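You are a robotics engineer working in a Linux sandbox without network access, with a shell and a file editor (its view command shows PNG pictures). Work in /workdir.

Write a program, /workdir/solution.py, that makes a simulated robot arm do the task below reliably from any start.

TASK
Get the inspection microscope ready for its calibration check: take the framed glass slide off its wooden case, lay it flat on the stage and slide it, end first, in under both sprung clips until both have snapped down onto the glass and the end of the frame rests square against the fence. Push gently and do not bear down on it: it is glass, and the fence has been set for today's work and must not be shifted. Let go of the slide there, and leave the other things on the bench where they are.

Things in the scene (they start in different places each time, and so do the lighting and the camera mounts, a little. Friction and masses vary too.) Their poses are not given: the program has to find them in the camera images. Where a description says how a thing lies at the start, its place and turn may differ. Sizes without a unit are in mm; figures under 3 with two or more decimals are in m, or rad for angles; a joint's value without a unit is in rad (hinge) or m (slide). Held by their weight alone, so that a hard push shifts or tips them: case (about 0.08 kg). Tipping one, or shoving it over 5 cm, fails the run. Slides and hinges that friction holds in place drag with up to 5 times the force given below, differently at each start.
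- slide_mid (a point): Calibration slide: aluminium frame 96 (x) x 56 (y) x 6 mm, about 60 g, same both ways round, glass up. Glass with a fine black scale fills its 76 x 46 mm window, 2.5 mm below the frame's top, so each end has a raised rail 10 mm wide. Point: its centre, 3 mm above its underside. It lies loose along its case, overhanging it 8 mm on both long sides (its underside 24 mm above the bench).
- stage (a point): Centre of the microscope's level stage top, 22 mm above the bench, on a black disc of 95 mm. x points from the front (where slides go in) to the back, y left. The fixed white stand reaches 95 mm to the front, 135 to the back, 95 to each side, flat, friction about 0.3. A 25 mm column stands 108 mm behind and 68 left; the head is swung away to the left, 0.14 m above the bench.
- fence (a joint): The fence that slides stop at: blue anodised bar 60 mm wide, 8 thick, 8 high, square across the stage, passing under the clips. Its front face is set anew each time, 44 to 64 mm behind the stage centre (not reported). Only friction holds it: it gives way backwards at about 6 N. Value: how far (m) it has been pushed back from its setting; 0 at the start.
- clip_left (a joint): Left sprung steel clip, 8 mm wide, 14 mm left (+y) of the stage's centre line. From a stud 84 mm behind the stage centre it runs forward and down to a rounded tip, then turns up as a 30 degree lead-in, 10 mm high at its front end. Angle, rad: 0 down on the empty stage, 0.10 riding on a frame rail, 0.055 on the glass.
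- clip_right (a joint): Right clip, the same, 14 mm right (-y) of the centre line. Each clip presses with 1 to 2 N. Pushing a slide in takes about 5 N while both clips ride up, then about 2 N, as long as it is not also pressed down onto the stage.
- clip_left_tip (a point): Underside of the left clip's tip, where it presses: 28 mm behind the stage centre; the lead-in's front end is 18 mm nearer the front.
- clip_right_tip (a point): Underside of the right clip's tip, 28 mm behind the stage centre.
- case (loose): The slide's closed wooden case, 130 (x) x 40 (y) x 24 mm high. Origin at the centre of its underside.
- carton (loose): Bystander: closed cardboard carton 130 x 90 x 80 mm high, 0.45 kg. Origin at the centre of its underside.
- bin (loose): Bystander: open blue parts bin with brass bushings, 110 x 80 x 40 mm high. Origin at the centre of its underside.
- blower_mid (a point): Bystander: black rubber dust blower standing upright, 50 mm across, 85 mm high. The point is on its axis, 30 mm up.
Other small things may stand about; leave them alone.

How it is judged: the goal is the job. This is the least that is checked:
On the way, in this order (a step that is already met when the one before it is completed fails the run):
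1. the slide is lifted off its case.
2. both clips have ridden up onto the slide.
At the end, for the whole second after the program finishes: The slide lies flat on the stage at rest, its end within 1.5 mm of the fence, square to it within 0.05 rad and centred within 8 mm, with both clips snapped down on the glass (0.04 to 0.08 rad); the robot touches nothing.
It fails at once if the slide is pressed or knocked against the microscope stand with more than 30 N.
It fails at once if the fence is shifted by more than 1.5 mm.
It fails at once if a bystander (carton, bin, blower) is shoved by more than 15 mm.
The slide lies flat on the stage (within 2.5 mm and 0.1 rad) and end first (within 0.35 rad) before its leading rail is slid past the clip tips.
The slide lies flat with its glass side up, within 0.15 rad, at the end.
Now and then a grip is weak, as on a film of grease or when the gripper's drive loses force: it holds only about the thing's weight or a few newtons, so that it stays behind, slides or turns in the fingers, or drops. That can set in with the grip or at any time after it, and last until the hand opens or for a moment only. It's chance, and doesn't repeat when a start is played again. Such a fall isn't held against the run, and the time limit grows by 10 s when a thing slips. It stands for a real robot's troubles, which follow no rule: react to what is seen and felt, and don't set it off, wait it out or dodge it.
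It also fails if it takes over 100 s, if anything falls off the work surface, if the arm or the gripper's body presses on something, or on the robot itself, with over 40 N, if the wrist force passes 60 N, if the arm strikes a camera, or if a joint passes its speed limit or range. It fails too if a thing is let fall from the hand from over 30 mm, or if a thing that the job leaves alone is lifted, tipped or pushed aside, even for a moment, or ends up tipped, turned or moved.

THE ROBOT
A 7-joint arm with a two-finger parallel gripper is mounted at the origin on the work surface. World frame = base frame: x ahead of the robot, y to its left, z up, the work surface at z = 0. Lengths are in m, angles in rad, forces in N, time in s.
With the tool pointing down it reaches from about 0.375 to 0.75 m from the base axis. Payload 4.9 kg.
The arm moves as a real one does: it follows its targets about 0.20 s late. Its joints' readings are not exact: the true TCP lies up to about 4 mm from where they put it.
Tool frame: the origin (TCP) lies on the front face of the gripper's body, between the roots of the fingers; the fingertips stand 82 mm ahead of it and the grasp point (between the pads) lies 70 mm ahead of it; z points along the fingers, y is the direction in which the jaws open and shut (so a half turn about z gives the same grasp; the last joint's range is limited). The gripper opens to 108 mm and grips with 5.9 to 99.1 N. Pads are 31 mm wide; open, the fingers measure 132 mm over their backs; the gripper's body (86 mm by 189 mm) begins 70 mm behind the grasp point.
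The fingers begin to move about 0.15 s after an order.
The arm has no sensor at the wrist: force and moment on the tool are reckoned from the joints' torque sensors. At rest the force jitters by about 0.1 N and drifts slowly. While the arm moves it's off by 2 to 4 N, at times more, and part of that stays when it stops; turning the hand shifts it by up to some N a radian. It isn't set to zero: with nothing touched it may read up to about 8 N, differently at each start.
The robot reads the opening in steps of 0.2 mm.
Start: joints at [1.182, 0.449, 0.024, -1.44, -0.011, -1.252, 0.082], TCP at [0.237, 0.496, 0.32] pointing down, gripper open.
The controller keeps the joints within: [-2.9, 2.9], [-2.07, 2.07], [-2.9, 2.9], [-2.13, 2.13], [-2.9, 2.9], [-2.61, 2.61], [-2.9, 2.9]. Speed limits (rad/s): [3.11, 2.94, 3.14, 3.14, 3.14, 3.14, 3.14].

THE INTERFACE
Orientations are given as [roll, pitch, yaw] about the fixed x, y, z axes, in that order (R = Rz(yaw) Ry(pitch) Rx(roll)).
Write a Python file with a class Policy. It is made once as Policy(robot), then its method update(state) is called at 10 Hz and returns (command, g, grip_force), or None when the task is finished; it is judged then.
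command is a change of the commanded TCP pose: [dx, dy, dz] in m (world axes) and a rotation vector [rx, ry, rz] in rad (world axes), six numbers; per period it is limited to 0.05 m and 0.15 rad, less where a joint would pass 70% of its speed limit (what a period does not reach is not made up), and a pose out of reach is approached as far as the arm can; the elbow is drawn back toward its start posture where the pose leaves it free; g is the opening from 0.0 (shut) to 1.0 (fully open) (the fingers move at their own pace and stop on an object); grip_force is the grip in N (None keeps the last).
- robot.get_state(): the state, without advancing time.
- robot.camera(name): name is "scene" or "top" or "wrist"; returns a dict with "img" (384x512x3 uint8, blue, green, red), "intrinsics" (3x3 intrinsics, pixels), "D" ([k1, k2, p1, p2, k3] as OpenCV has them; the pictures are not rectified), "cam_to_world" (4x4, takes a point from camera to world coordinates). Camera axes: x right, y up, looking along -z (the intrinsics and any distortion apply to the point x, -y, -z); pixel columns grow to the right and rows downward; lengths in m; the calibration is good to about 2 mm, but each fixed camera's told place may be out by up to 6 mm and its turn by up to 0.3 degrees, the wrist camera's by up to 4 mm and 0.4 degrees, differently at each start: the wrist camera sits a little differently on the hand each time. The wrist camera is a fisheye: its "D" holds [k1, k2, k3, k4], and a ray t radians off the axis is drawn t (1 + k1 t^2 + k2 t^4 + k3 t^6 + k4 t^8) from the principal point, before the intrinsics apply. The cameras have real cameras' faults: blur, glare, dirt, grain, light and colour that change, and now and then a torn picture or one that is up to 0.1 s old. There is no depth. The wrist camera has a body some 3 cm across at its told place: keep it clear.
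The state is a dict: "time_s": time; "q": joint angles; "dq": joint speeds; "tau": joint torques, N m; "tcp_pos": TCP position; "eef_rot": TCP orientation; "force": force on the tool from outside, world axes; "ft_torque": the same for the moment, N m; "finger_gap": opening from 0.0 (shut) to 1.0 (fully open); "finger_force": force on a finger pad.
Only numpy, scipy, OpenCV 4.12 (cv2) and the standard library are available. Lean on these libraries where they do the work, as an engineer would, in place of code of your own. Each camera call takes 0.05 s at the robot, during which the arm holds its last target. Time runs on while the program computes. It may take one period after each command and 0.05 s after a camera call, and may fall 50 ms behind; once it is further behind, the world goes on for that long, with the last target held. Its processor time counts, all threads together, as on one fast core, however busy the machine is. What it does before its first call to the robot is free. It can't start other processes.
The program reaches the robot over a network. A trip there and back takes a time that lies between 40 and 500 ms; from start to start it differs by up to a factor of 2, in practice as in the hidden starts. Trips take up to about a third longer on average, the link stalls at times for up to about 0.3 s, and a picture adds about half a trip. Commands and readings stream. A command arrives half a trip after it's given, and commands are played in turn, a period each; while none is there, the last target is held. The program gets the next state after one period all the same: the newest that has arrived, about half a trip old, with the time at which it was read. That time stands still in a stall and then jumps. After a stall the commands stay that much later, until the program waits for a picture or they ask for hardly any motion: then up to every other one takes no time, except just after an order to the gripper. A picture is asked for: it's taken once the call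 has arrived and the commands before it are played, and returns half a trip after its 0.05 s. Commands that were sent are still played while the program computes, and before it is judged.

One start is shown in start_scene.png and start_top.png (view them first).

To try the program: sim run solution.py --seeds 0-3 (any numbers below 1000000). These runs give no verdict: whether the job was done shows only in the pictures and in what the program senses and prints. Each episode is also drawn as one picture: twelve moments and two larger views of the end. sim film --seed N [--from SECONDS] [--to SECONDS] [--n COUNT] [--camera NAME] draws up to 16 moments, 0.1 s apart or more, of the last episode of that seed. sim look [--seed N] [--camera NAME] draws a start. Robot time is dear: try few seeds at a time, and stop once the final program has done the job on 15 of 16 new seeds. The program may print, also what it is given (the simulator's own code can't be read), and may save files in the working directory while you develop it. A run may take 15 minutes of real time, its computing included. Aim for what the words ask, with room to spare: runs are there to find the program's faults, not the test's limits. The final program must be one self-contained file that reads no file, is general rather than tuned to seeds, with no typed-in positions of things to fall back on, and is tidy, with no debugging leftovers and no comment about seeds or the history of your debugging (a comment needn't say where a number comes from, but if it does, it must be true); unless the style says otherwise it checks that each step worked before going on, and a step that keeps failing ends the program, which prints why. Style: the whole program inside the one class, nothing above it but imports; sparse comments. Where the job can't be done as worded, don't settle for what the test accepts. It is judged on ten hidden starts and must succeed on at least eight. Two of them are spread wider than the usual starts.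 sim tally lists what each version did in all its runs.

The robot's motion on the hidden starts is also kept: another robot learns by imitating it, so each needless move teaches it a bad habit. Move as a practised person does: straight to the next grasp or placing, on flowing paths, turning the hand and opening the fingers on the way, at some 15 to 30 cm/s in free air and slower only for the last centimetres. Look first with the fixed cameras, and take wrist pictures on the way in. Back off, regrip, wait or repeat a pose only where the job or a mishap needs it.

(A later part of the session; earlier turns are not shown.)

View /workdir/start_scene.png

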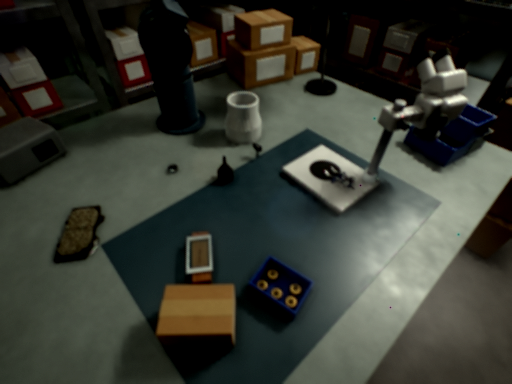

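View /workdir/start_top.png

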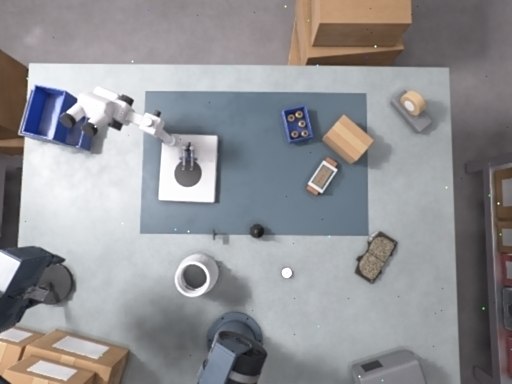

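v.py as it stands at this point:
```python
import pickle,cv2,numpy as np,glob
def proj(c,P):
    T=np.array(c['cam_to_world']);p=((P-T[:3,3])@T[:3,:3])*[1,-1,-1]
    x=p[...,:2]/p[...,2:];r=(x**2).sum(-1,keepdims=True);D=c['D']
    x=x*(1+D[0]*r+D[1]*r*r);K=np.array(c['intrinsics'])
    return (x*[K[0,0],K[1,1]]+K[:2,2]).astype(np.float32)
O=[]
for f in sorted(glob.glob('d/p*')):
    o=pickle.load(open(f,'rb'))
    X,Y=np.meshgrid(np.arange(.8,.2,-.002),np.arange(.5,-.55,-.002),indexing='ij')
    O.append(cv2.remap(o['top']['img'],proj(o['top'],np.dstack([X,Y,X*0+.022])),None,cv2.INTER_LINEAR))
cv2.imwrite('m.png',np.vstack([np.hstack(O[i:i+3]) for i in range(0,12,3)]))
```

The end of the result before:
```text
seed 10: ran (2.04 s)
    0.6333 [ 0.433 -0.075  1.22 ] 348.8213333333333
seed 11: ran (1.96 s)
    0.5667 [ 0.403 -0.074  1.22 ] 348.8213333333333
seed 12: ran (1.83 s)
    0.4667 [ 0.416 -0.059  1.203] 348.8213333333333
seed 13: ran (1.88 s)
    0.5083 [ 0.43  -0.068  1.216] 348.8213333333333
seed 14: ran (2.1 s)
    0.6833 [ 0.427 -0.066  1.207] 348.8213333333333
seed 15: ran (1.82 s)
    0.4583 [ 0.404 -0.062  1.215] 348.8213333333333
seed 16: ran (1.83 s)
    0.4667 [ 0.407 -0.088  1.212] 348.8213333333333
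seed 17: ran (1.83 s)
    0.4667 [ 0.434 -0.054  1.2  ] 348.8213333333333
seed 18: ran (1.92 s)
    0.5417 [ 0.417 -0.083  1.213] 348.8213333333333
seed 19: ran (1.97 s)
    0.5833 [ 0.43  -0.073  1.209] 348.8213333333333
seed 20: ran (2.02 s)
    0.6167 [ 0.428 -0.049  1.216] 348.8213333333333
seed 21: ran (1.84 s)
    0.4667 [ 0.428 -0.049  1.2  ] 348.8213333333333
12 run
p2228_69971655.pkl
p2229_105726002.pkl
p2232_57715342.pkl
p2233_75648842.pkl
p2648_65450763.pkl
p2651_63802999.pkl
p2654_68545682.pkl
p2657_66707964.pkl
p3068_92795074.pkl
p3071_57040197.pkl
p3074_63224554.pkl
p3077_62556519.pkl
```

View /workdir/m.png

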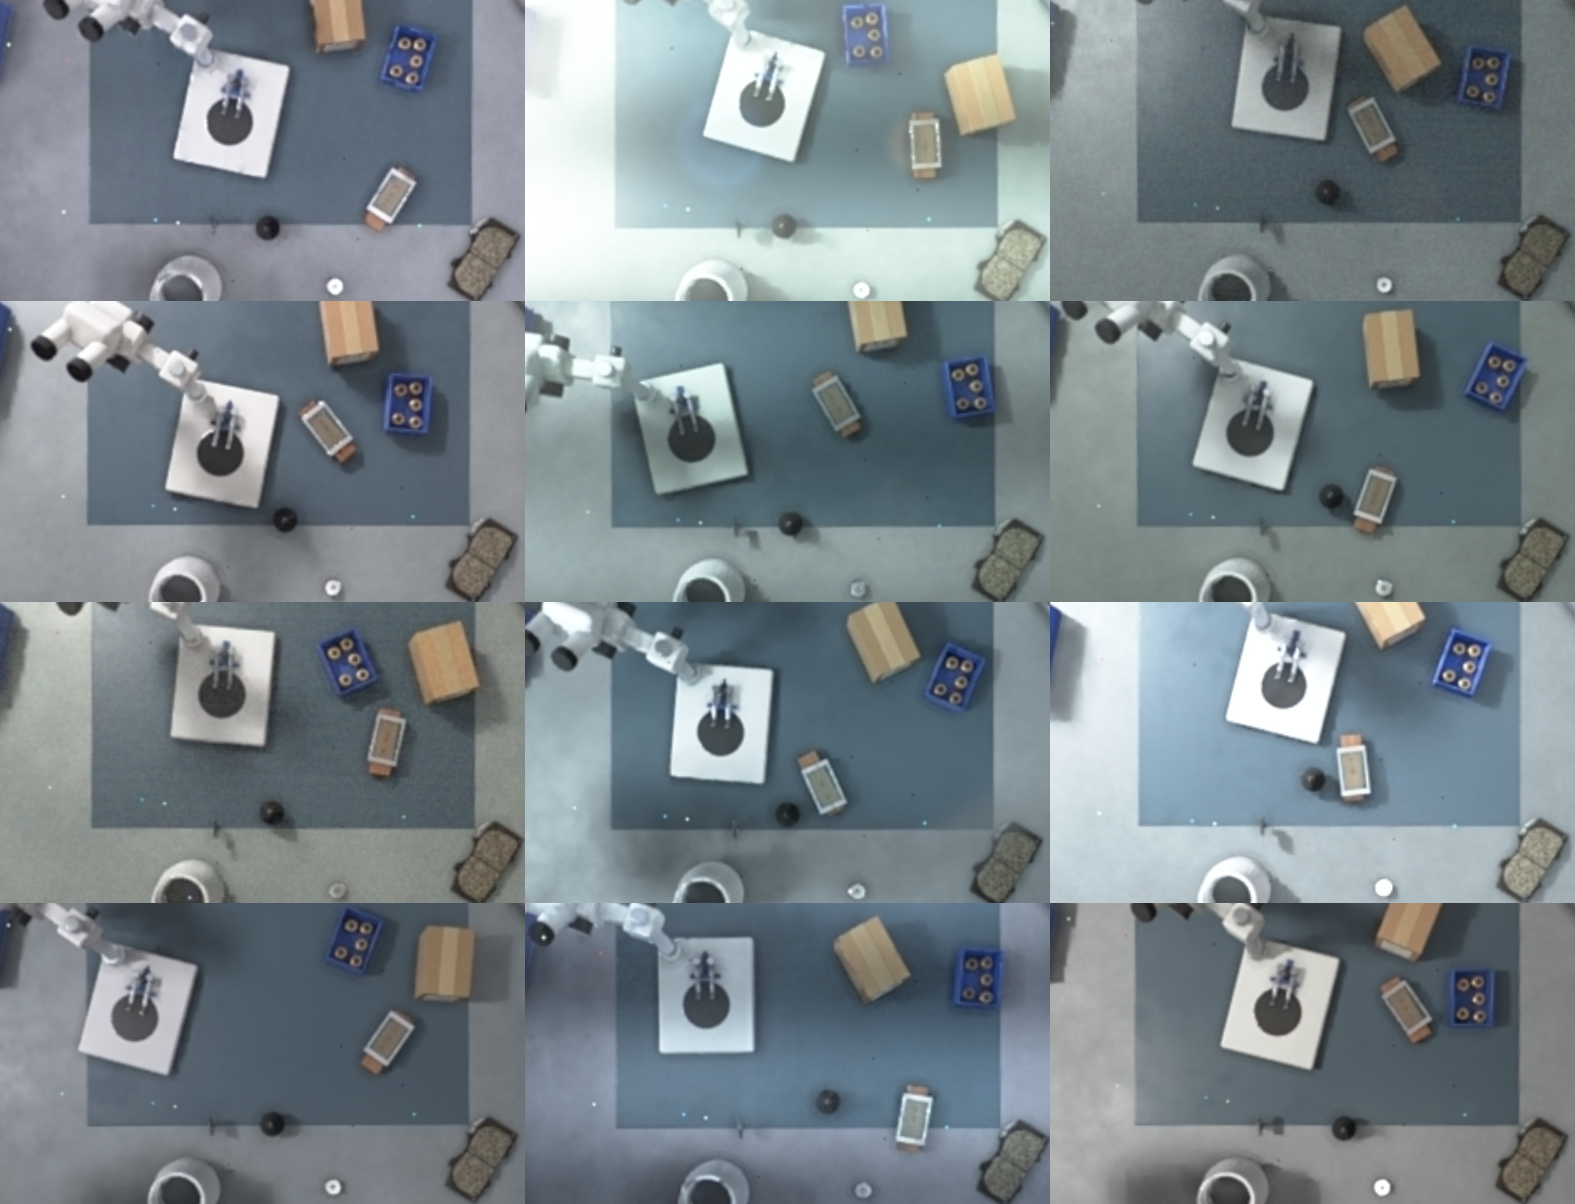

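```bash
cd /workdir; mkdir -p top; mv d/* top/; cat > ex.py <<'E'
import numpy as np, cv2, pickle, os, time
from scipy.spatial.transform import Rotation as Rot
class Policy:
    def __init__(s, robot):
        s.robot=robot; s.g=1.; s.f=30.; s.log=[]; s.pics=[]
        s.gen=s.job(); s.cp=None
    def project(s,c,P):
        T=np.array(c['cam_to_world']);p=((P-T[:3,3])@T[:3,:3])*[1,-1,-1]
        x=p[...,:2]/p[...,2:];r=(x**2).sum(-1,keepdims=True);D=c['D'];K=np.array(c['intrinsics'])
        if len(D)==4:
            r=np.sqrt(r)+1e-9;t=np.arctan(r);x=x/r*t*(1+D[0]*t**2+D[1]*t**4+D[2]*t**6+D[3]*t**8)
        else: x=x*(1+D[0]*r+D[1]*r*r)
        return (x*[K[0,0],K[1,1]]+K[:2,2]).astype(np.float32)
    def search(s,c,z,step,half,fn,angs):
        xs=np.arange(.2,.85,step);ys=np.arange(-.6,.5,step)
        X,Y=np.meshgrid(xs,ys,indexing='ij')
        im=cv2.remap(cv2.cvtColor(c['img'],cv2.COLOR_BGR2GRAY),s.project(c,np.dstack([X,Y,X*0+z])),None,cv2.INTER_LINEAR).astype(np.float32)
        n=int(half/step);u,v=np.mgrid[-n:n+1,-n:n+1]*step;best=(-1,)
        for a in angs:
            t,m=fn(u*np.cos(a)+v*np.sin(a),-u*np.sin(a)+v*np.cos(a))
            r=np.nan_to_num(cv2.matchTemplate(im,cv2.GaussianBlur(t.astype(np.float32),(0,0),.7),cv2.TM_CCOEFF_NORMED,mask=m.astype(np.float32)),posinf=0)
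            i,j=np.unravel_index(r.argmax(),r.shape)
            if r[i,j]>best[0]:best=(r[i,j],xs[i+n],ys[j+n],a)
        return best
    def find(s,c):
        def stand(u,v):
            return ((abs(u-.02)<.115)&(abs(v)<.095)&(np.hypot(u,v)>.0475))*1., (u>-.115)&(u<.1)&(abs(v)<.115)
        def slide(u,v):
            return ((abs(u)<.048)&(abs(v)<.028))*1.-.6*((abs(u)<.038)&(abs(v)<.023)), (abs(u)<.056)&(abs(v)<.036)
        return s.search(c,.022,.004,.16,stand,np.arange(-.6,.6,.04)),s.search(c,.03,.002,.066,slide,np.arange(-.8,.8,.05))
    def update(s,st):
        s.st=st
        if s.cp is None:
            s.cp=np.array(st['tcp_pos']); s.cR=Rot.from_euler('xyz',st['eef_rot'])
        try: p,R=next(s.gen)
        except StopIteration:
            pickle.dump((s.log,s.pics),open('d/ex.pkl','wb')); return None
        cmd=np.r_[p-s.cp,(R*s.cR.inv()).as_rotvec()]; s.cp,s.cR=p,R
        s.log.append(dict(st,cp=p))
        return cmd,s.g,s.f
    def move(s,p,yaw,T):
        p0,R0=s.cp,s.cR; w=(Rot.from_euler('xyz',[np.pi,0,yaw])*R0.inv()).as_rotvec();n=int(T*10)
        for i in range(1,n+1):
            a=(1-np.cos(np.pi*i/n))/2
            yield p0+(np.array(p)-p0)*a,Rot.from_rotvec(w*a)*R0
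    def hold(s,n):
        for i in range(n): yield s.cp,s.cR
    def pic(s,tag):
        yield from s.hold(4)
        c=s.robot.camera('wrist'); c['st']=s.robot.get_state(); c['tag']=tag; s.pics.append(c)
    def job(s):
        c=s.robot.camera('top'); A,B=s.find(c); print(A,B)
        sl=np.array(B[1:3]);ya=B[3];sg=np.array(A[1:3]);yb=A[3]
        d=np.array([np.cos(ya),np.sin(ya)]);e=np.array([np.cos(yb),np.sin(yb)])
        yield from s.move([.38,.05,.3],.3,2.5)
        yield from s.pic('mid')
        yield from s.move([*(sl-.07*d),.2],ya,2)
        yield from s.pic('a')
        s.g=.74
        yield from s.move([*(sl-.04*d),.15],ya,1)
        yield from s.pic('b')
        yield from s.move([*(sl-.012*d),.13],ya,1)
        yield from s.pic('c')
        yield from s.move([*(sl-.012*d),.1075],ya,1)
        yield from s.pic('d')
        s.g=0
        yield from s.hold(6)
        yield from s.pic('grip')
        yield from s.move([*(sl-.012*d),.2],ya,1)
        yield from s.pic('up')
        yield from s.move([*(sg-.06*e),.2],yb,1.5)
        yield from s.move([*(sg-.06*e),.115],yb,1.2)
        yield from s.pic('hover')
        f0=s.st['force'][2]
        for i in range(50):
            yield s.cp-[0,0,.0003],s.cR
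            if s.st['force'][2]-f0>9:break
        yield from s.hold(6)
        yield from s.pic('down')
        yield from s.move(s.cp+[0,0,.0015],yb,.5)
        yield from s.hold(5)
        for k in range(3):
            for i in range(13):
                yield s.cp+[*(e*.001),0],s.cR
            yield from s.pic('push')
        for i in range(70):
            yield s.cp+[*(e*.0005),0],s.cR
            if i==5: f0=s.st['force'][:2]@e
            if i>5 and s.st['force'][:2]@e<f0-8:break
        yield from s.pic('end')
        s.g=.7
        yield from s.hold(5)
        yield from s.pic('open')
        yield from s.move(s.cp+[0,0,.04],yb,.8)
        yield from s.pic('away')
E
python3 -c "
import ex,pickle,glob,time
p=ex.Policy(None)
for f in sorted(glob.glob('top/*')):
    t=time.time();print([['%.3f'%x for x in r] for r in p.find(pickle.load(open(f,'rb'))['top'])],time.time()-t)
"; sim run ex.py --seeds 0
```

```text
[['0.905', '0.556', '0.044', '-0.200'], ['0.910', '0.410', '-0.280', '-0.550']] 4.469175815582275
[['0.910', '0.596', '0.028', '-0.280'], ['0.854', '0.512', '-0.298', '0.050']] 4.481042146682739
[['0.786', '0.628', '0.032', '-0.120'], ['0.910', '0.550', '-0.142', '0.500']] 4.533677816390991
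[['0.863', '0.496', '0.060', '-0.200'], ['0.892', '0.546', '-0.152', '0.650']] 4.459282159805298
[['0.814', '0.524', '0.168', '0.200'], ['0.809', '0.596', '-0.120', '0.550']] 4.464920282363892
[['0.848', '0.536', '0.100', '-0.280'], ['0.892', '0.410', '-0.148', '-0.350']] 4.432919263839722
[['0.856', '0.616', '0.056', '-0.080'], ['0.843', '0.526', '-0.272', '-0.250']] 4.471594333648682
[['0.894', '0.540', '0.112', '-0.080'], ['0.918', '0.432', '-0.096', '0.400']] 4.458970546722412
[['0.868', '0.632', '0.036', '-0.240'], ['0.882', '0.464', '-0.106', '0.100']] 4.581479549407959
[['0.857', '0.572', '0.232', '-0.280'], ['0.918', '0.530', '-0.276', '-0.600']] 4.4452080726623535
[['0.817', '0.596', '0.140', '0.000'], ['0.883', '0.368', '-0.276', '-0.150']] 4.491488456726074
[['0.889', '0.580', '0.048', '-0.240'], ['0.854', '0.590', '-0.212', '0.600']] 4.507519006729126
seed 0: ran (42.95 s, 2.6 s of it while the program computed)
  peaks (forces smoothed over 0.04 s; joint_speed as a share of its limit): {'wrist_N': 29.73, 'joint_speed': 0.26}
  printed:
    (np.float32(0.88466567), np.float64(0.5960000000000003), np.float64(0.1720000000000007), np.float64(-0.2799999999999997)) (np.float32(0.90982467), np.float64(0.5800000000000003), np.float64(-0.22599999999999965), np.float64(-0.1999999999999995))
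seed 0 drawn, picture: /workdir/pics/film_14_0.png
1 run
```

```bash
cd /workdir; cp d/ex.pkl ex0.pkl; cat > v.py <<'E'
import pickle,cv2,numpy as np
log,pics=pickle.load(open('ex0.pkl','rb'))
I=[]
for c in pics:
    i=c['img'].copy();cv2.putText(i,c['tag'],(5,20),0,.7,(0,255,255),2);I.append(i)
while len(I)%4:I.append(I[0]*0)
cv2.imwrite('m.png',np.vstack([np.hstack(I[i:i+4]) for i in range(0,len(I),4)]))
t0=[c for c in pics if c['tag']=='hover'][0]['st']['time_s']
for l in log:
    if l['time_s']>t0-.5: print('%.2f'%l['time_s'],np.round(l['cp']*1e3,1),np.round((l['tcp_pos']-l['cp'])*1e3,2),np.round(l['force'],1),np.round(l['ft_torque'],2),'%.1f %.1f'%(l['finger_gap']*108,l['finger_force']))
E
python3 v.py
```

View /workdir/m.png

```text
20.14 [538.3 188.6 115. ] [-0.02 -0.09  2.51] [ 6.9 -3.  -4. ] [-0.62 -1.12 -0.35] 55.6 30.0
20.24 [538.3 188.6 114.7] [ 0.07 -0.03  1.37] [ 6.7 -4.5 -4.3] [-0.92 -1.08 -0.38] 55.6 30.0
20.68 [538.3 188.6 114.4] [0.1  0.02 0.78] [ 8.  -5.2 -4.4] [-1.04 -1.28 -0.44] 55.6 30.0
20.78 [538.3 188.6 114.1] [0.07 0.02 1.01] [ 7.8 -4.9 -4.2] [-0.98 -1.27 -0.43] 55.6 30.0
20.88 [538.3 188.6 113.8] [0.06 0.01 1.27] [ 7.6 -5.1 -4. ] [-1.01 -1.24 -0.43] 55.6 30.0
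20.98 [538.3 188.6 113.5] [0.07 0.02 1.43] [ 7.5 -5.  -3.9] [-0.98 -1.22 -0.42] 55.6 30.0
21.08 [538.3 188.6 113.2] [0.05 0.01 1.47] [ 7.6 -5.1 -3.9] [-1.01 -1.23 -0.43] 55.6 30.0
21.18 [538.3 188.6 112.9] [0.04 0.   1.47] [ 7.2 -4.8 -3.6] [-0.96 -1.18 -0.4 ] 55.6 30.0
21.28 [538.3 188.6 112.6] [0.04 0.01 1.46] [ 7.3 -4.3 -3.2] [-0.86 -1.2  -0.4 ] 55.6 30.0
21.38 [538.3 188.6 112.3] [0.04 0.01 1.5 ] [ 7.1 -4.4 -2.7] [-0.83 -1.18 -0.39] 55.6 30.0
21.48 [538.3 188.6 112. ] [0.04 0.01 1.48] [ 7.  -3.8 -3.4] [-0.76 -1.14 -0.37] 55.6 30.0
21.57 [538.3 188.6 111.7] [0.04 0.   1.5 ] [ 7.5 -3.9 -4. ] [-0.8  -1.21 -0.39] 55.6 30.0
21.68 [538.3 188.6 111.4] [0.04 0.01 1.48] [ 7.5 -3.9 -4.5] [-0.83 -1.2  -0.39] 55.6 30.0
21.78 [538.3 188.6 111.1] [0.04 0.   1.48] [ 7.8 -3.3 -4.2] [-0.72 -1.25 -0.39] 55.6 30.0
21.88 [538.3 188.6 110.8] [0.04 0.01 1.48] [ 7.6 -3.7 -3.5] [-0.77 -1.25 -0.38] 55.6 30.0
21.98 [538.3 188.6 110.5] [0.04 0.01 1.48] [ 7.1 -3.5 -3.6] [-0.74 -1.16 -0.37] 55.6 30.0
22.08 [538.3 188.6 110.2] [0.04 0.01 1.48] [ 7.2 -3.5 -3.5] [-0.73 -1.18 -0.37] 55.6 30.0
22.18 [538.3 188.6 109.9] [0.04 0.01 1.48] [ 7.3 -3.9 -3.9] [-0.82 -1.19 -0.39] 55.6 30.0
22.28 [538.3 188.6 109.6] [0.04 0.01 1.48] [ 6.8 -3.4 -4. ] [-0.72 -1.09 -0.35] 55.6 30.0
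22.38 [538.3 188.6 109.3] [0.04 0.01 1.51] [ 7.1 -3.1 -3.7] [-0.66 -1.14 -0.36] 55.6 30.0
22.48 [538.3 188.6 109. ] [0.04 0.   1.48] [ 7.1 -3.4 -3.7] [-0.69 -1.14 -0.36] 55.6 30.0
22.58 [538.3 188.6 108.7] [0.04 0.01 1.48] [ 7.3 -3.7 -3.8] [-0.77 -1.18 -0.38] 55.6 30.0
22.68 [538.3 188.6 108.4] [0.04 0.01 1.48] [ 7.3 -4.  -4.4] [-0.84 -1.15 -0.38] 55.6 30.0
22.78 [538.3 188.6 108.1] [0.04 0.01 1.48] [ 7.8 -3.9 -4.5] [-0.82 -1.24 -0.39] 55.6 30.0
22.88 [538.3 188.6 107.8] [0.04 0.01 1.48] [ 7.6 -3.  -4.1] [-0.66 -1.23 -0.37] 55.6 30.0
22.98 [538.3 188.6 107.5] [0.04 0.   1.48] [ 7.5 -4.  -3.8] [-0.8  -1.22 -0.4 ] 55.6 30.0
23.08 [538.3 188.6 107.2] [0.04 0.01 1.48] [ 7.6 -4.9 -3.6] [-0.97 -1.25 -0.42] 55.6 30.0
23.18 [538.3 188.6 106.9] [0.04 0.   1.48] [ 7.  -4.5 -4.2] [-0.92 -1.15 -0.4 ] 55.6 30.0
23.28 [538.3 188.6 106.6] [0.04 0.   1.48] [ 6.7 -4.4 -4. ] [-0.88 -1.07 -0.37] 55.6 30.0
23.38 [538.3 188.6 106.3] [0.04 0.01 1.49] [ 6.8 -4.3 -4. ] [-0.87 -1.09 -0.36] 55.6 30.0
23.48 [538.3 188.6 106. ] [0.04 0.01 1.48] [ 6.9 -3.9 -3.6] [-0.78 -1.12 -0.36] 55.6 30.0
23.58 [538.3 188.6 105.7] [0.04 0.01 1.48] [ 7.3 -4.8 -3.8] [-0.96 -1.17 -0.4 ] 55.6 30.0
23.68 [538.3 188.6 105.4] [0.04 0.01 1.48] [ 6.4 -5.  -3.4] [-0.99 -1.03 -0.38] 55.6 30.0
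23.77 [538.3 188.6 105.1] [0.04 0.01 1.51] [ 6.5 -5.4 -3.8] [-1.06 -1.05 -0.4 ] 55.6 30.0
23.88 [538.3 188.6 104.8] [0.04 0.   1.48] [ 6.7 -5.4 -4.2] [-1.08 -1.08 -0.4 ] 55.6 30.0
23.98 [538.3 188.6 104.5] [0.04 0.01 1.48] [ 6.6 -5.  -4.7] [-1.02 -1.06 -0.38] 55.6 30.0
24.08 [538.3 188.6 104.2] [0.05 0.   1.5 ] [ 7.1 -5.5 -4.4] [-1.1  -1.08 -0.41] 55.6 30.0
24.18 [538.3 188.6 103.9] [ 0.06 -0.    1.68] [ 6.3 -5.5  0.2] [-0.97 -0.91 -0.42] 55.6 30.0
24.28 [538.3 188.6 103.6] [0.09 0.   1.93] [ 5.6 -5.6  3.9] [-0.95 -0.73 -0.41] 55.6 30.0
24.38 [538.3 188.6 103.6] [ 0.09 -0.    1.89] [ 4.5 -6.1  7.3] [-0.92 -0.54 -0.41] 55.6 30.0
24.48 [538.3 188.6 103.6] [ 0.1  -0.01  1.86] [ 3.4 -6.  10.6] [-0.87 -0.29 -0.4 ] 55.6 30.0
24.58 [538.3 188.6 103.6] [ 0.1  -0.    1.82] [ 2.5 -5.9 14.3] [-0.77 -0.11 -0.4 ] 55.6 30.0
24.68 [538.3 188.6 103.6] [ 0.1  -0.01  1.79] [ 1.4 -5.8 17.4] [-0.7   0.11 -0.38] 55.6 30.1
24.78 [538.3 188.6 103.6] [ 0.1  -0.    1.78] [ 0.8 -5.8 18.4] [-0.69  0.21 -0.37] 55.6 30.1
24.88 [538.3 188.6 103.6] [ 0.1  -0.01  1.77] [ 0.8 -5.8 18.8] [-0.7   0.25 -0.37] 55.6 30.1
24.98 [538.3 188.6 103.6] [ 0.1  -0.01  1.77] [ 0.8 -5.9 18.9] [-0.7   0.24 -0.37] 55.6 30.1
25.08 [538.3 188.6 103.6] [ 0.1  -0.01  1.77] [ 0.7 -5.8 18.9] [-0.69  0.24 -0.37] 55.6 30.1
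25.18 [538.3 188.6 103.6] [ 0.1  -0.01  1.77] [ 0.8 -5.9 19. ] [-0.7   0.23 -0.38] 55.6 30.1
25.28 [538.3 188.6 103.6] [ 0.1  -0.01  1.77] [ 0.8 -5.9 19.1] [-0.7   0.23 -0.37] 55.6 30.1
25.38 [538.3 188.6 103.7] [ 0.09 -0.01  1.63] [ 0.9 -5.8 19. ] [-0.69  0.22 -0.38] 55.6 30.1
25.82 [538.3 188.6 104.1] [ 0.09 -0.01  1.25] [ 0.9 -5.8 19.3] [-0.67  0.18 -0.38] 55.6 30.1
25.93 [538.3 188.6 104.6] [ 0.09 -0.01  0.79] [ 1.  -5.9 19.4] [-0.67  0.18 -0.38] 55.6 30.1
26.02 [538.3 188.6 105. ] [ 0.09 -0.01  0.41] [ 1.  -5.8 19.4] [-0.67  0.18 -0.38] 55.6 30.1
26.12 [538.3 188.6 105.1] [ 0.09 -0.01  0.27] [ 1.1 -5.8 19.2] [-0.67  0.16 -0.38] 55.6 30.1
26.23 [538.3 188.6 105.1] [ 0.09 -0.01  0.27] [ 1.2 -5.8 19.1] [-0.68  0.14 -0.38] 55.6 30.1
26.32 [538.3 188.6 105.1] [ 0.08 -0.02  0.27] [ 1.4 -5.8 18.7] [-0.66  0.09 -0.38] 55.6 30.1
26.43 [538.3 188.6 105.1] [ 0.08 -0.02  0.28] [ 2.2 -5.7 18.2] [-0.63 -0.1  -0.38] 55.6 30.1
26.52 [538.3 188.6 105.1] [ 0.08 -0.01  0.3 ] [ 2.8 -5.4 16.3] [-0.63 -0.23 -0.38] 55.6 30.0
26.62 [538.3 188.6 105.1] [ 0.08 -0.01  0.3 ] [ 3.2 -5.7 15.6] [-0.65 -0.3  -0.38] 55.6 30.0
26.73 [539.3 188.3 105.1] [-0.89  0.26  0.31] [ 3.3 -5.6 15. ] [-0.68 -0.32 -0.39] 55.6 30.0
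26.82 [540.3 188.  105.1] [-1.85  0.54  0.31] [ 3.4 -5.6 14.6] [-0.67 -0.36 -0.38] 55.6 30.0
26.92 [541.2 187.8 105.1] [-2.81  0.82  0.31] [ 3.4 -5.6 14.4] [-0.69 -0.37 -0.38] 55.6 30.0
26.92 [542.2 187.5 105.1] [-3.77  1.09  0.31] [ 3.4 -5.6 14.4] [-0.69 -0.37 -0.38] 55.6 30.0
26.92 [543.1 187.2 105.1] [-4.73  1.37  0.31] [ 3.4 -5.6 14.4] [-0.69 -0.37 -0.38] 55.6 30.0
27.23 [544.1 186.9 105.1] [-4.99  1.65  0.42] [ 4.5 -4.3  4.9] [-0.65 -0.56 -0.36] 55.6 30.0
27.32 [545.1 186.6 105.1] [-5.42  1.8   0.41] [ 5.4 -4.1  4.3] [-0.63 -0.67 -0.39] 55.6 30.0
27.43 [546.  186.4 105.1] [-5.88  1.91  0.42] [ 5.7 -4.1  4.4] [-0.61 -0.75 -0.4 ] 55.6 30.0
27.52 [547.  186.1 105.1] [-6.12  2.    0.41] [ 4.8 -3.9  5.3] [-0.55 -0.62 -0.36] 55.6 30.0
27.62 [547.9 185.8 105.1] [-6.22  2.07  0.41] [ 4.  -3.6  5.1] [-0.5  -0.45 -0.31] 55.6 30.0
27.73 [548.9 185.5 105.1] [-6.26  2.12  0.4 ] [ 3.7 -4.1  5. ] [-0.59 -0.41 -0.32] 55.6 30.0
27.82 [549.9 185.3 105.1] [-6.26  2.14  0.4 ] [ 3.  -4.3  4.8] [-0.62 -0.3  -0.3 ] 55.6 30.0
27.93 [550.8 185.  105.1] [-6.26  2.15  0.4 ] [ 2.6 -3.5  5.2] [-0.45 -0.24 -0.26] 55.6 30.0
28.02 [550.8 185.  105.1] [-5.3   1.88  0.4 ] [ 2.7 -4.   5.6] [-0.54 -0.26 -0.28] 55.6 30.0
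28.12 [550.8 185.  105.1] [-4.34  1.61  0.4 ] [ 2.8 -3.4  6.2] [-0.42 -0.28 -0.27] 55.6 30.0
28.23 [550.8 185.  105.1] [-3.38  1.34  0.4 ] [ 2.8 -4.1  4.9] [-0.6  -0.26 -0.29] 55.6 30.0
28.32 [550.8 185.  105.1] [-2.41  1.07  0.4 ] [ 3.4 -4.   5.8] [-0.52 -0.38 -0.3 ] 55.6 30.0
28.43 [551.8 184.7 105.1] [-2.42  1.07  0.4 ] [ 4.3 -3.7  6.2] [-0.46 -0.54 -0.33] 55.6 30.0
28.88 [552.8 184.4 105.1] [-2.38  1.06  0.4 ] [ 5.1 -3.5  5.3] [-0.46 -0.66 -0.37] 55.6 30.0
28.98 [553.7 184.2 105.1] [-3.35  1.33  0.4 ] [ 5.1 -3.5  5.2] [-0.47 -0.65 -0.37] 55.6 30.0
29.08 [554.7 183.9 105.1] [-4.28  1.61  0.41] [ 5.  -3.7  5.1] [-0.51 -0.66 -0.36] 55.6 30.0
29.18 [555.6 183.6 105.1] [-4.84  1.77  0.41] [ 4.8 -3.9  4.7] [-0.56 -0.64 -0.37] 55.6 30.0
29.28 [556.6 183.3 105.1] [-5.04  1.84  0.41] [ 4.9 -4.   4.2] [-0.58 -0.61 -0.37] 55.6 30.0
29.38 [557.6 183.1 105.1] [-5.1   1.86  0.41] [ 4.6 -4.1  4.5] [-0.58 -0.55 -0.35] 55.6 30.0
29.48 [558.5 182.8 105.1] [-5.2   1.89  0.4 ] [ 5.2 -4.3  4.3] [-0.64 -0.64 -0.38] 55.6 30.0
29.58 [559.5 182.5 105.1] [-5.27  1.9   0.39] [ 1.8 -2.8  5.9] [-0.28 -0.01 -0.3 ] 55.6 30.0
29.68 [560.4 182.2 105.1] [-5.74  2.06  0.37] [ 1.3 -2.9  6.8] [-0.26  0.13 -0.34] 55.6 30.0
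29.78 [561.4 181.9 105.1] [-5.86  2.12  0.37] [ 0.4 -1.9  7.4] [-0.07  0.28 -0.29] 55.6 30.0
29.88 [562.4 181.7 105.1] [-5.92  2.16  0.37] [ 0.  -1.5  7.9] [ 0.04  0.36 -0.28] 55.6 30.0
29.98 [563.3 181.4 105.1] [-5.99  2.19  0.37] [ 0.  -1.8  8.8] [ 0.01  0.39 -0.3 ] 55.6 30.0
30.07 [563.3 181.4 105.1] [-5.18  1.97  0.36] [-0.  -2.9  9. ] [-0.16  0.38 -0.34] 55.6 30.0
30.15 [563.3 181.4 105.1] [-4.52  1.79  0.36] [-0.1 -2.1  9.7] [ 0.02  0.37 -0.34] 55.6 30.0
30.15 [563.3 181.4 105.1] [-4.52  1.79  0.36] [-0.1 -2.1  9.7] [ 0.02  0.37 -0.34] 55.6 30.0
30.38 [563.3 181.4 105.1] [-2.58  1.26  0.35] [-0.  -1.8  9.8] [ 0.06  0.45 -0.37] 55.6 30.0
30.48 [564.3 181.1 105.1] [-2.97  1.38  0.35] [ 0.  -2.1 10.6] [ 0.03  0.44 -0.4 ] 55.6 30.0
30.99 [565.2 180.8 105.1] [-3.7   1.6   0.35] [-0.4 -2.3 11.1] [ 0.04  0.5  -0.41] 55.6 30.0
31.09 [566.2 180.6 105.1] [-4.66  1.88  0.35] [-0.4 -2.3 10.9] [ 0.04  0.5  -0.41] 55.6 30.0
31.19 [567.2 180.3 105.1] [-5.61  2.15  0.36] [-0.5 -2.2 10.3] [ 0.02  0.5  -0.42] 55.6 30.0
31.29 [568.1 180.  105.1] [-6.28  2.36  0.35] [-0.9 -2.3 10.4] [ 0.02  0.62 -0.42] 55.6 30.0
31.39 [569.1 179.7 105.1] [-6.56  2.46  0.35] [-0.5 -2.3 10.4] [ 0.01  0.41 -0.4 ] 55.6 30.0
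31.49 [570.1 179.5 105.1] [-6.01  2.3   0.39] [ 2.7 -3.6  6.6] [-0.33 -0.2  -0.37] 55.6 30.0
31.59 [571.  179.2 105.1] [-5.58  2.13  0.37] [ 1.6 -3.5  7.5] [-0.3  -0.   -0.32] 55.6 30.0
31.69 [572.  178.9 105.1] [-5.6   2.11  0.37] [ 2.2 -3.2  7.1] [-0.26 -0.1  -0.34] 55.6 30.0
31.79 [572.9 178.6 105.1] [-5.61  2.11  0.38] [ 1.8 -3.6  8. ] [-0.29 -0.07 -0.34] 55.6 30.0
31.89 [573.9 178.4 105.1] [-5.61  2.11  0.37] [ 2.7 -4.   7.6] [-0.39 -0.21 -0.38] 55.6 30.0
31.99 [574.9 178.1 105.1] [-5.61  2.1   0.38] [ 3.  -3.6  7.4] [-0.29 -0.23 -0.37] 55.6 30.0
32.09 [575.8 177.8 105.1] [-5.61  2.1   0.38] [ 2.7 -3.4  7.4] [-0.27 -0.19 -0.35] 55.6 30.0
32.18 [575.8 177.8 105.1] [-4.73  1.86  0.38] [ 2.5 -4.2  7.6] [-0.39 -0.16 -0.36] 55.6 30.0
32.29 [575.8 177.8 105.1] [-3.69  1.56  0.38] [ 1.8 -3.3  7.8] [-0.24 -0.05 -0.32] 55.6 30.0
32.39 [575.8 177.8 105.1] [-2.7   1.28  0.38] [ 2.2 -2.6  7.4] [-0.15 -0.15 -0.3 ] 55.6 30.0
32.49 [575.8 177.8 105.1] [-1.47  0.92  0.39] [ 3.2 -3.5  4.4] [-0.43 -0.34 -0.28] 55.6 30.0
32.59 [576.3 177.7 105.1] [-0.93  0.71  0.41] [ 6.5 -5.8  3.1] [-0.85 -1.03 -0.37] 55.6 30.0
33.03 [576.8 177.5 105.1] [-0.91  0.62  0.41] [ 5.6 -6.2  4.7] [-0.87 -0.88 -0.36] 55.6 30.0
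33.13 [577.3 177.4 105.1] [-1.39  0.75  0.41] [ 6.  -5.9  4.3] [-0.85 -0.94 -0.37] 55.6 30.0
33.23 [577.7 177.3 105.1] [-1.85  0.89  0.42] [ 5.8 -6.2  3.9] [-0.9  -0.91 -0.37] 55.6 30.0
33.33 [578.2 177.1 105.1] [-2.27  1.02  0.41] [ 5.2 -5.6  4.5] [-0.78 -0.78 -0.37] 55.6 30.0
33.43 [578.7 177.  105.1] [-2.63  1.14  0.4 ] [ 4.  -5.4  6.2] [-0.68 -0.51 -0.37] 55.6 30.0
33.53 [579.2 176.8 105.1] [-2.95  1.24  0.39] [ 2.2 -4.5  6.7] [-0.5  -0.15 -0.34] 55.6 30.0
33.63 [579.7 176.7 105.1] [-3.2   1.34  0.38] [ 1.5 -4.4  7. ] [-0.5  -0.   -0.34] 55.6 30.0
33.73 [580.1 176.6 105.1] [-3.24  1.37  0.39] [ 1.5 -4.   7. ] [-0.43  0.   -0.33] 55.6 30.0
33.83 [580.6 176.4 105.1] [-3.24  1.39  0.39] [ 2.  -4.1  7.3] [-0.42 -0.08 -0.35] 55.6 30.0
33.93 [581.1 176.3 105.1] [-3.23  1.4   0.39] [ 1.4 -4.8  7.8] [-0.52 -0.01 -0.34] 55.6 30.0
34.03 [581.6 176.1 105.1] [-3.23  1.41  0.39] [ 1.4 -4.7  7.3] [-0.53  0.01 -0.34] 55.6 30.0
34.13 [582.1 176.  105.1] [-3.23  1.42  0.39] [ 1.4 -4.5  7.5] [-0.47 -0.   -0.33] 55.6 30.0
34.23 [582.5 175.9 105.1] [-3.23  1.43  0.38] [ 1.6 -4.3  7.2] [-0.47 -0.   -0.33] 55.6 30.0
34.33 [583.  175.7 105.1] [-3.23  1.43  0.38] [ 2.2 -4.3  7. ] [-0.48 -0.11 -0.36] 55.6 30.0
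34.43 [583.5 175.6 105.1] [-3.23  1.43  0.39] [ 2.8 -4.9  7.2] [-0.58 -0.22 -0.4 ] 55.6 30.0
34.53 [584.  175.5 105.1] [-3.23  1.44  0.38] [ 2.2 -4.7  7.9] [-0.48 -0.14 -0.36] 55.6 30.0
34.63 [584.5 175.3 105.1] [-3.22  1.44  0.39] [ 2.4 -4.   8.2] [-0.36 -0.17 -0.36] 55.6 30.0
34.73 [584.9 175.2 105.1] [-3.23  1.45  0.39] [ 2.4 -3.7  8.7] [-0.28 -0.19 -0.35] 55.6 30.0
34.83 [585.4 175.  105.1] [-3.23  1.45  0.39] [ 2.4 -4.1  8.7] [-0.37 -0.17 -0.36] 55.6 30.0
34.93 [585.9 174.9 105.1] [-3.22  1.45  0.39] [ 2.9 -4.2  7.7] [-0.41 -0.25 -0.38] 55.6 30.0
35.03 [586.4 174.8 105.1] [-3.22  1.46  0.39] [ 2.5 -3.4  7.2] [-0.3  -0.18 -0.35] 55.6 30.0
35.13 [586.9 174.6 105.1] [-3.22  1.46  0.39] [ 3.1 -3.4  6.5] [-0.33 -0.24 -0.37] 55.6 30.0
35.23 [587.4 174.5 105.1] [-3.22  1.46  0.38] [ 2.6 -3.7  6.8] [-0.37 -0.17 -0.36] 55.6 30.0
35.33 [587.8 174.3 105.1] [-3.22  1.46  0.39] [ 2.  -3.8  6.8] [-0.39 -0.1  -0.33] 55.6 30.0
35.43 [588.3 174.2 105.1] [-3.22  1.46  0.39] [ 2.3 -4.5  6.3] [-0.53 -0.09 -0.36] 55.6 30.0
35.53 [588.8 174.1 105.1] [-3.22  1.46  0.39] [ 2.  -5.   6.5] [-0.58 -0.07 -0.36] 55.6 30.0
35.63 [589.3 173.9 105.1] [-3.22  1.47  0.39] [ 2.1 -4.6  6.4] [-0.52 -0.08 -0.36] 55.6 30.0
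35.73 [589.8 173.8 105.1] [-3.22  1.47  0.39] [ 1.7 -4.3  7. ] [-0.47 -0.01 -0.34] 55.6 30.0
35.83 [590.2 173.7 105.1] [-3.22  1.47  0.39] [ 0.6 -4.8  7.1] [-0.55  0.16 -0.3 ] 55.6 30.0
35.93 [590.7 173.5 105.1] [-3.22  1.47  0.39] [ 0.6 -5.   7.4] [-0.57  0.14 -0.32] 55.6 30.0
36.03 [591.2 173.4 105.1] [-3.22  1.48  0.39] [ 1.3 -4.9  8.8] [-0.48 -0.02 -0.34] 55.6 30.0
36.13 [591.7 173.2 105.1] [-3.22  1.47  0.39] [ 1.7 -4.4  8.5] [-0.4  -0.07 -0.34] 55.6 30.0
36.23 [592.2 173.1 105.1] [-3.26  1.49  0.39] [ 3.  -3.7  8.2] [-0.32 -0.27 -0.37] 55.6 30.0
36.33 [592.6 173.  105.1] [-3.22  1.48  0.39] [ 2.1 -3.5  7.4] [-0.31 -0.11 -0.33] 55.6 30.0
36.43 [593.1 172.8 105.1] [-3.21  1.48  0.39] [ 1.3 -3.8  7. ] [-0.38  0.04 -0.3 ] 55.6 30.0
36.52 [593.6 172.7 105.1] [-3.26  1.49  0.39] [ 1.6 -3.4  7.1] [-0.3  -0.01 -0.31] 55.6 30.0
36.63 [594.1 172.6 105.1] [-3.22  1.48  0.39] [ 0.9 -3.   7.5] [-0.22  0.09 -0.27] 55.6 30.0
36.73 [594.6 172.4 105.1] [-3.26  1.5   0.39] [ 0.7 -3.3  7.1] [-0.27  0.15 -0.27] 55.6 30.0
36.83 [595.  172.3 105.1] [-3.25  1.5   0.39] [ 1.4 -3.3  7.9] [-0.27  0.01 -0.3 ] 55.6 30.0
36.93 [595.5 172.1 105.1] [-3.21  1.49  0.39] [ 2.1 -2.7  7.3] [-0.19 -0.11 -0.31] 55.6 30.0
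37.03 [596.  172.  105.1] [-3.21  1.49  0.39] [ 2.2 -3.3  6.5] [-0.3  -0.1  -0.33] 55.6 30.0
37.13 [596.5 171.9 105.1] [-3.21  1.49  0.39] [ 2.2 -3.5  7.5] [-0.3  -0.12 -0.33] 55.6 30.0
37.23 [597.  171.7 105.1] [-3.21  1.5   0.39] [ 2.3 -4.3  7.8] [-0.44 -0.15 -0.36] 55.6 30.0
37.33 [597.4 171.6 105.1] [-3.21  1.5   0.39] [ 2.1 -4.9  7.4] [-0.56 -0.12 -0.37] 55.6 30.0
37.43 [597.9 171.4 105.1] [-3.21  1.5   0.39] [ 2.8 -4.9  7.8] [-0.54 -0.23 -0.39] 55.6 30.0
37.52 [598.4 171.3 105.1] [-3.25  1.51  0.39] [ 2.8 -5.   8. ] [-0.54 -0.23 -0.4 ] 55.6 30.0
37.63 [598.9 171.2 105.1] [-3.58  1.63  0.38] [ 0.7 -4.8  9.4] [-0.45  0.25 -0.42] 55.6 30.0
37.73 [599.4 171.  105.1] [-3.94  1.76  0.37] [-1.5 -4.4 11.4] [-0.32  0.66 -0.43] 55.6 30.0
37.83 [599.8 170.9 105.1] [-4.3   1.88  0.36] [-2.9 -3.7 12.7] [-0.17  0.99 -0.44] 55.6 30.0
37.93 [600.3 170.8 105.1] [-4.67  2.01  0.35] [-4.8 -3.3 13.9] [-0.03  1.36 -0.45] 55.6 30.0
38.03 [600.3 170.8 105.1] [-4.56  2.01  0.34] [-6.6 -2.5 15.3] [ 0.14  1.76 -0.44] 55.6 30.1
38.13 [600.3 170.8 105.1] [-4.46  2.01  0.33] [-8.3 -2.7 16.2] [ 0.13  2.12 -0.46] 55.6 30.1
38.23 [600.3 170.8 105.1] [-4.35  2.    0.32] [-9.3 -2.8 17.9] [ 0.17  2.37 -0.51] 55.6 30.1
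38.33 [600.3 170.8 105.1] [-4.26  2.    0.31] [-10.3  -2.2  19. ] [ 0.32  2.65 -0.53] 55.6 30.1
38.43 [600.3 170.8 105.1] [-4.2   2.    0.31] [-11.   -2.4  19.9] [ 0.33  2.78 -0.53] 55.6 30.1
38.88 [600.3 170.8 105.1] [-4.17  2.    0.31] [-11.5  -2.1  19.8] [ 0.36  2.86 -0.54] 55.6 30.1
38.98 [600.3 170.8 105.1] [-4.17  2.    0.3 ] [-11.5  -2.   19.8] [ 0.37  2.86 -0.55] 55.6 30.1
39.08 [600.3 170.8 105.1] [-4.17  2.    0.31] [-11.4  -2.   19.8] [ 0.38  2.87 -0.55] 55.6 30.1
39.17 [600.3 170.8 105.1] [-1.98  1.65  0.1 ] [ 7.5 -5.3 -3.1] [-1.09 -1.16 -0.39] 59.4 0.0
39.27 [600.3 170.8 105.1] [-0.6   0.97 -0.3 ] [ 6.  -5.9 -3.5] [-1.18 -0.96 -0.38] 70.1 0.0
39.38 [600.3 170.8 105.1] [-0.32  0.34 -0.44] [ 6.2 -4.6 -3.4] [-0.94 -1.01 -0.36] 74.9 0.0
39.48 [600.3 170.8 105.1] [-0.08  0.1  -0.34] [ 6.5 -5.2 -3.4] [-1.06 -1.04 -0.38] 75.5 0.0
39.58 [600.3 170.8 105.1] [ 0.05 -0.02 -0.29] [ 6.8 -4.6 -3.5] [-0.94 -1.07 -0.37] 75.5 0.0
39.67 [600.3 170.8 106.6] [ 0.12 -0.08 -1.79] [ 6.3 -4.5 -2.9] [-0.9  -1.03 -0.36] 75.5 0.0
40.12 [600.3 170.8 111. ] [ 0.03 -0.29 -6.09] [ 6.5 -4.2 -3.2] [-0.86 -1.06 -0.37] 75.5 0.0
40.22 [600.3 170.8 117.4] [  0.    -0.18 -12.59] [ 6.8 -4.1 -3.3] [-0.86 -1.12 -0.38] 75.5 0.0
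40.32 [600.3 170.8 125.1] [ -0.04  -0.1  -20.24] [ 6.7 -4.4 -3.3] [-0.87 -1.08 -0.37] 75.5 0.0
40.42 [600.3 170.8 132.8] [ -0.17  -0.1  -27.31] [ 6.7 -3.7 -2.9] [-0.76 -1.11 -0.36] 75.5 0.0
40.51 [600.3 170.8 139.2] [ -0.2   -0.13 -31.57] [ 5.3 -4.1 -3.2] [-0.83 -0.86 -0.31] 75.5 0.0
40.62 [600.3 170.8 143.6] [ -0.06  -0.13 -30.72] [ 8.  -3.3 -4. ] [-0.74 -1.3  -0.39] 75.5 0.0
40.72 [600.3 170.8 145.1] [  0.13  -0.14 -25.6 ] [ 5.7 -5.  -3.4] [-1.01 -0.92 -0.34] 75.5 0.0
40.82 [600.3 170.8 145.1] [  0.29  -0.15 -18.21] [ 6.4 -3.7 -4.2] [-0.83 -0.98 -0.34] 75.5 0.0
40.92 [600.3 170.8 145.1] [  0.34  -0.07 -11.21] [ 5.  -4.9 -2.5] [-0.97 -0.8  -0.31] 75.5 0.0
41.02 [600.3 170.8 145.1] [ 0.33 -0.01 -5.61] [ 6.6 -5.6 -3.2] [-1.12 -1.05 -0.4 ] 75.5 0.0
41.12 [600.3 170.8 145.1] [ 0.28  0.01 -2.17] [ 7.2 -4.5 -3.4] [-0.95 -1.16 -0.4 ] 75.5 0.0
```

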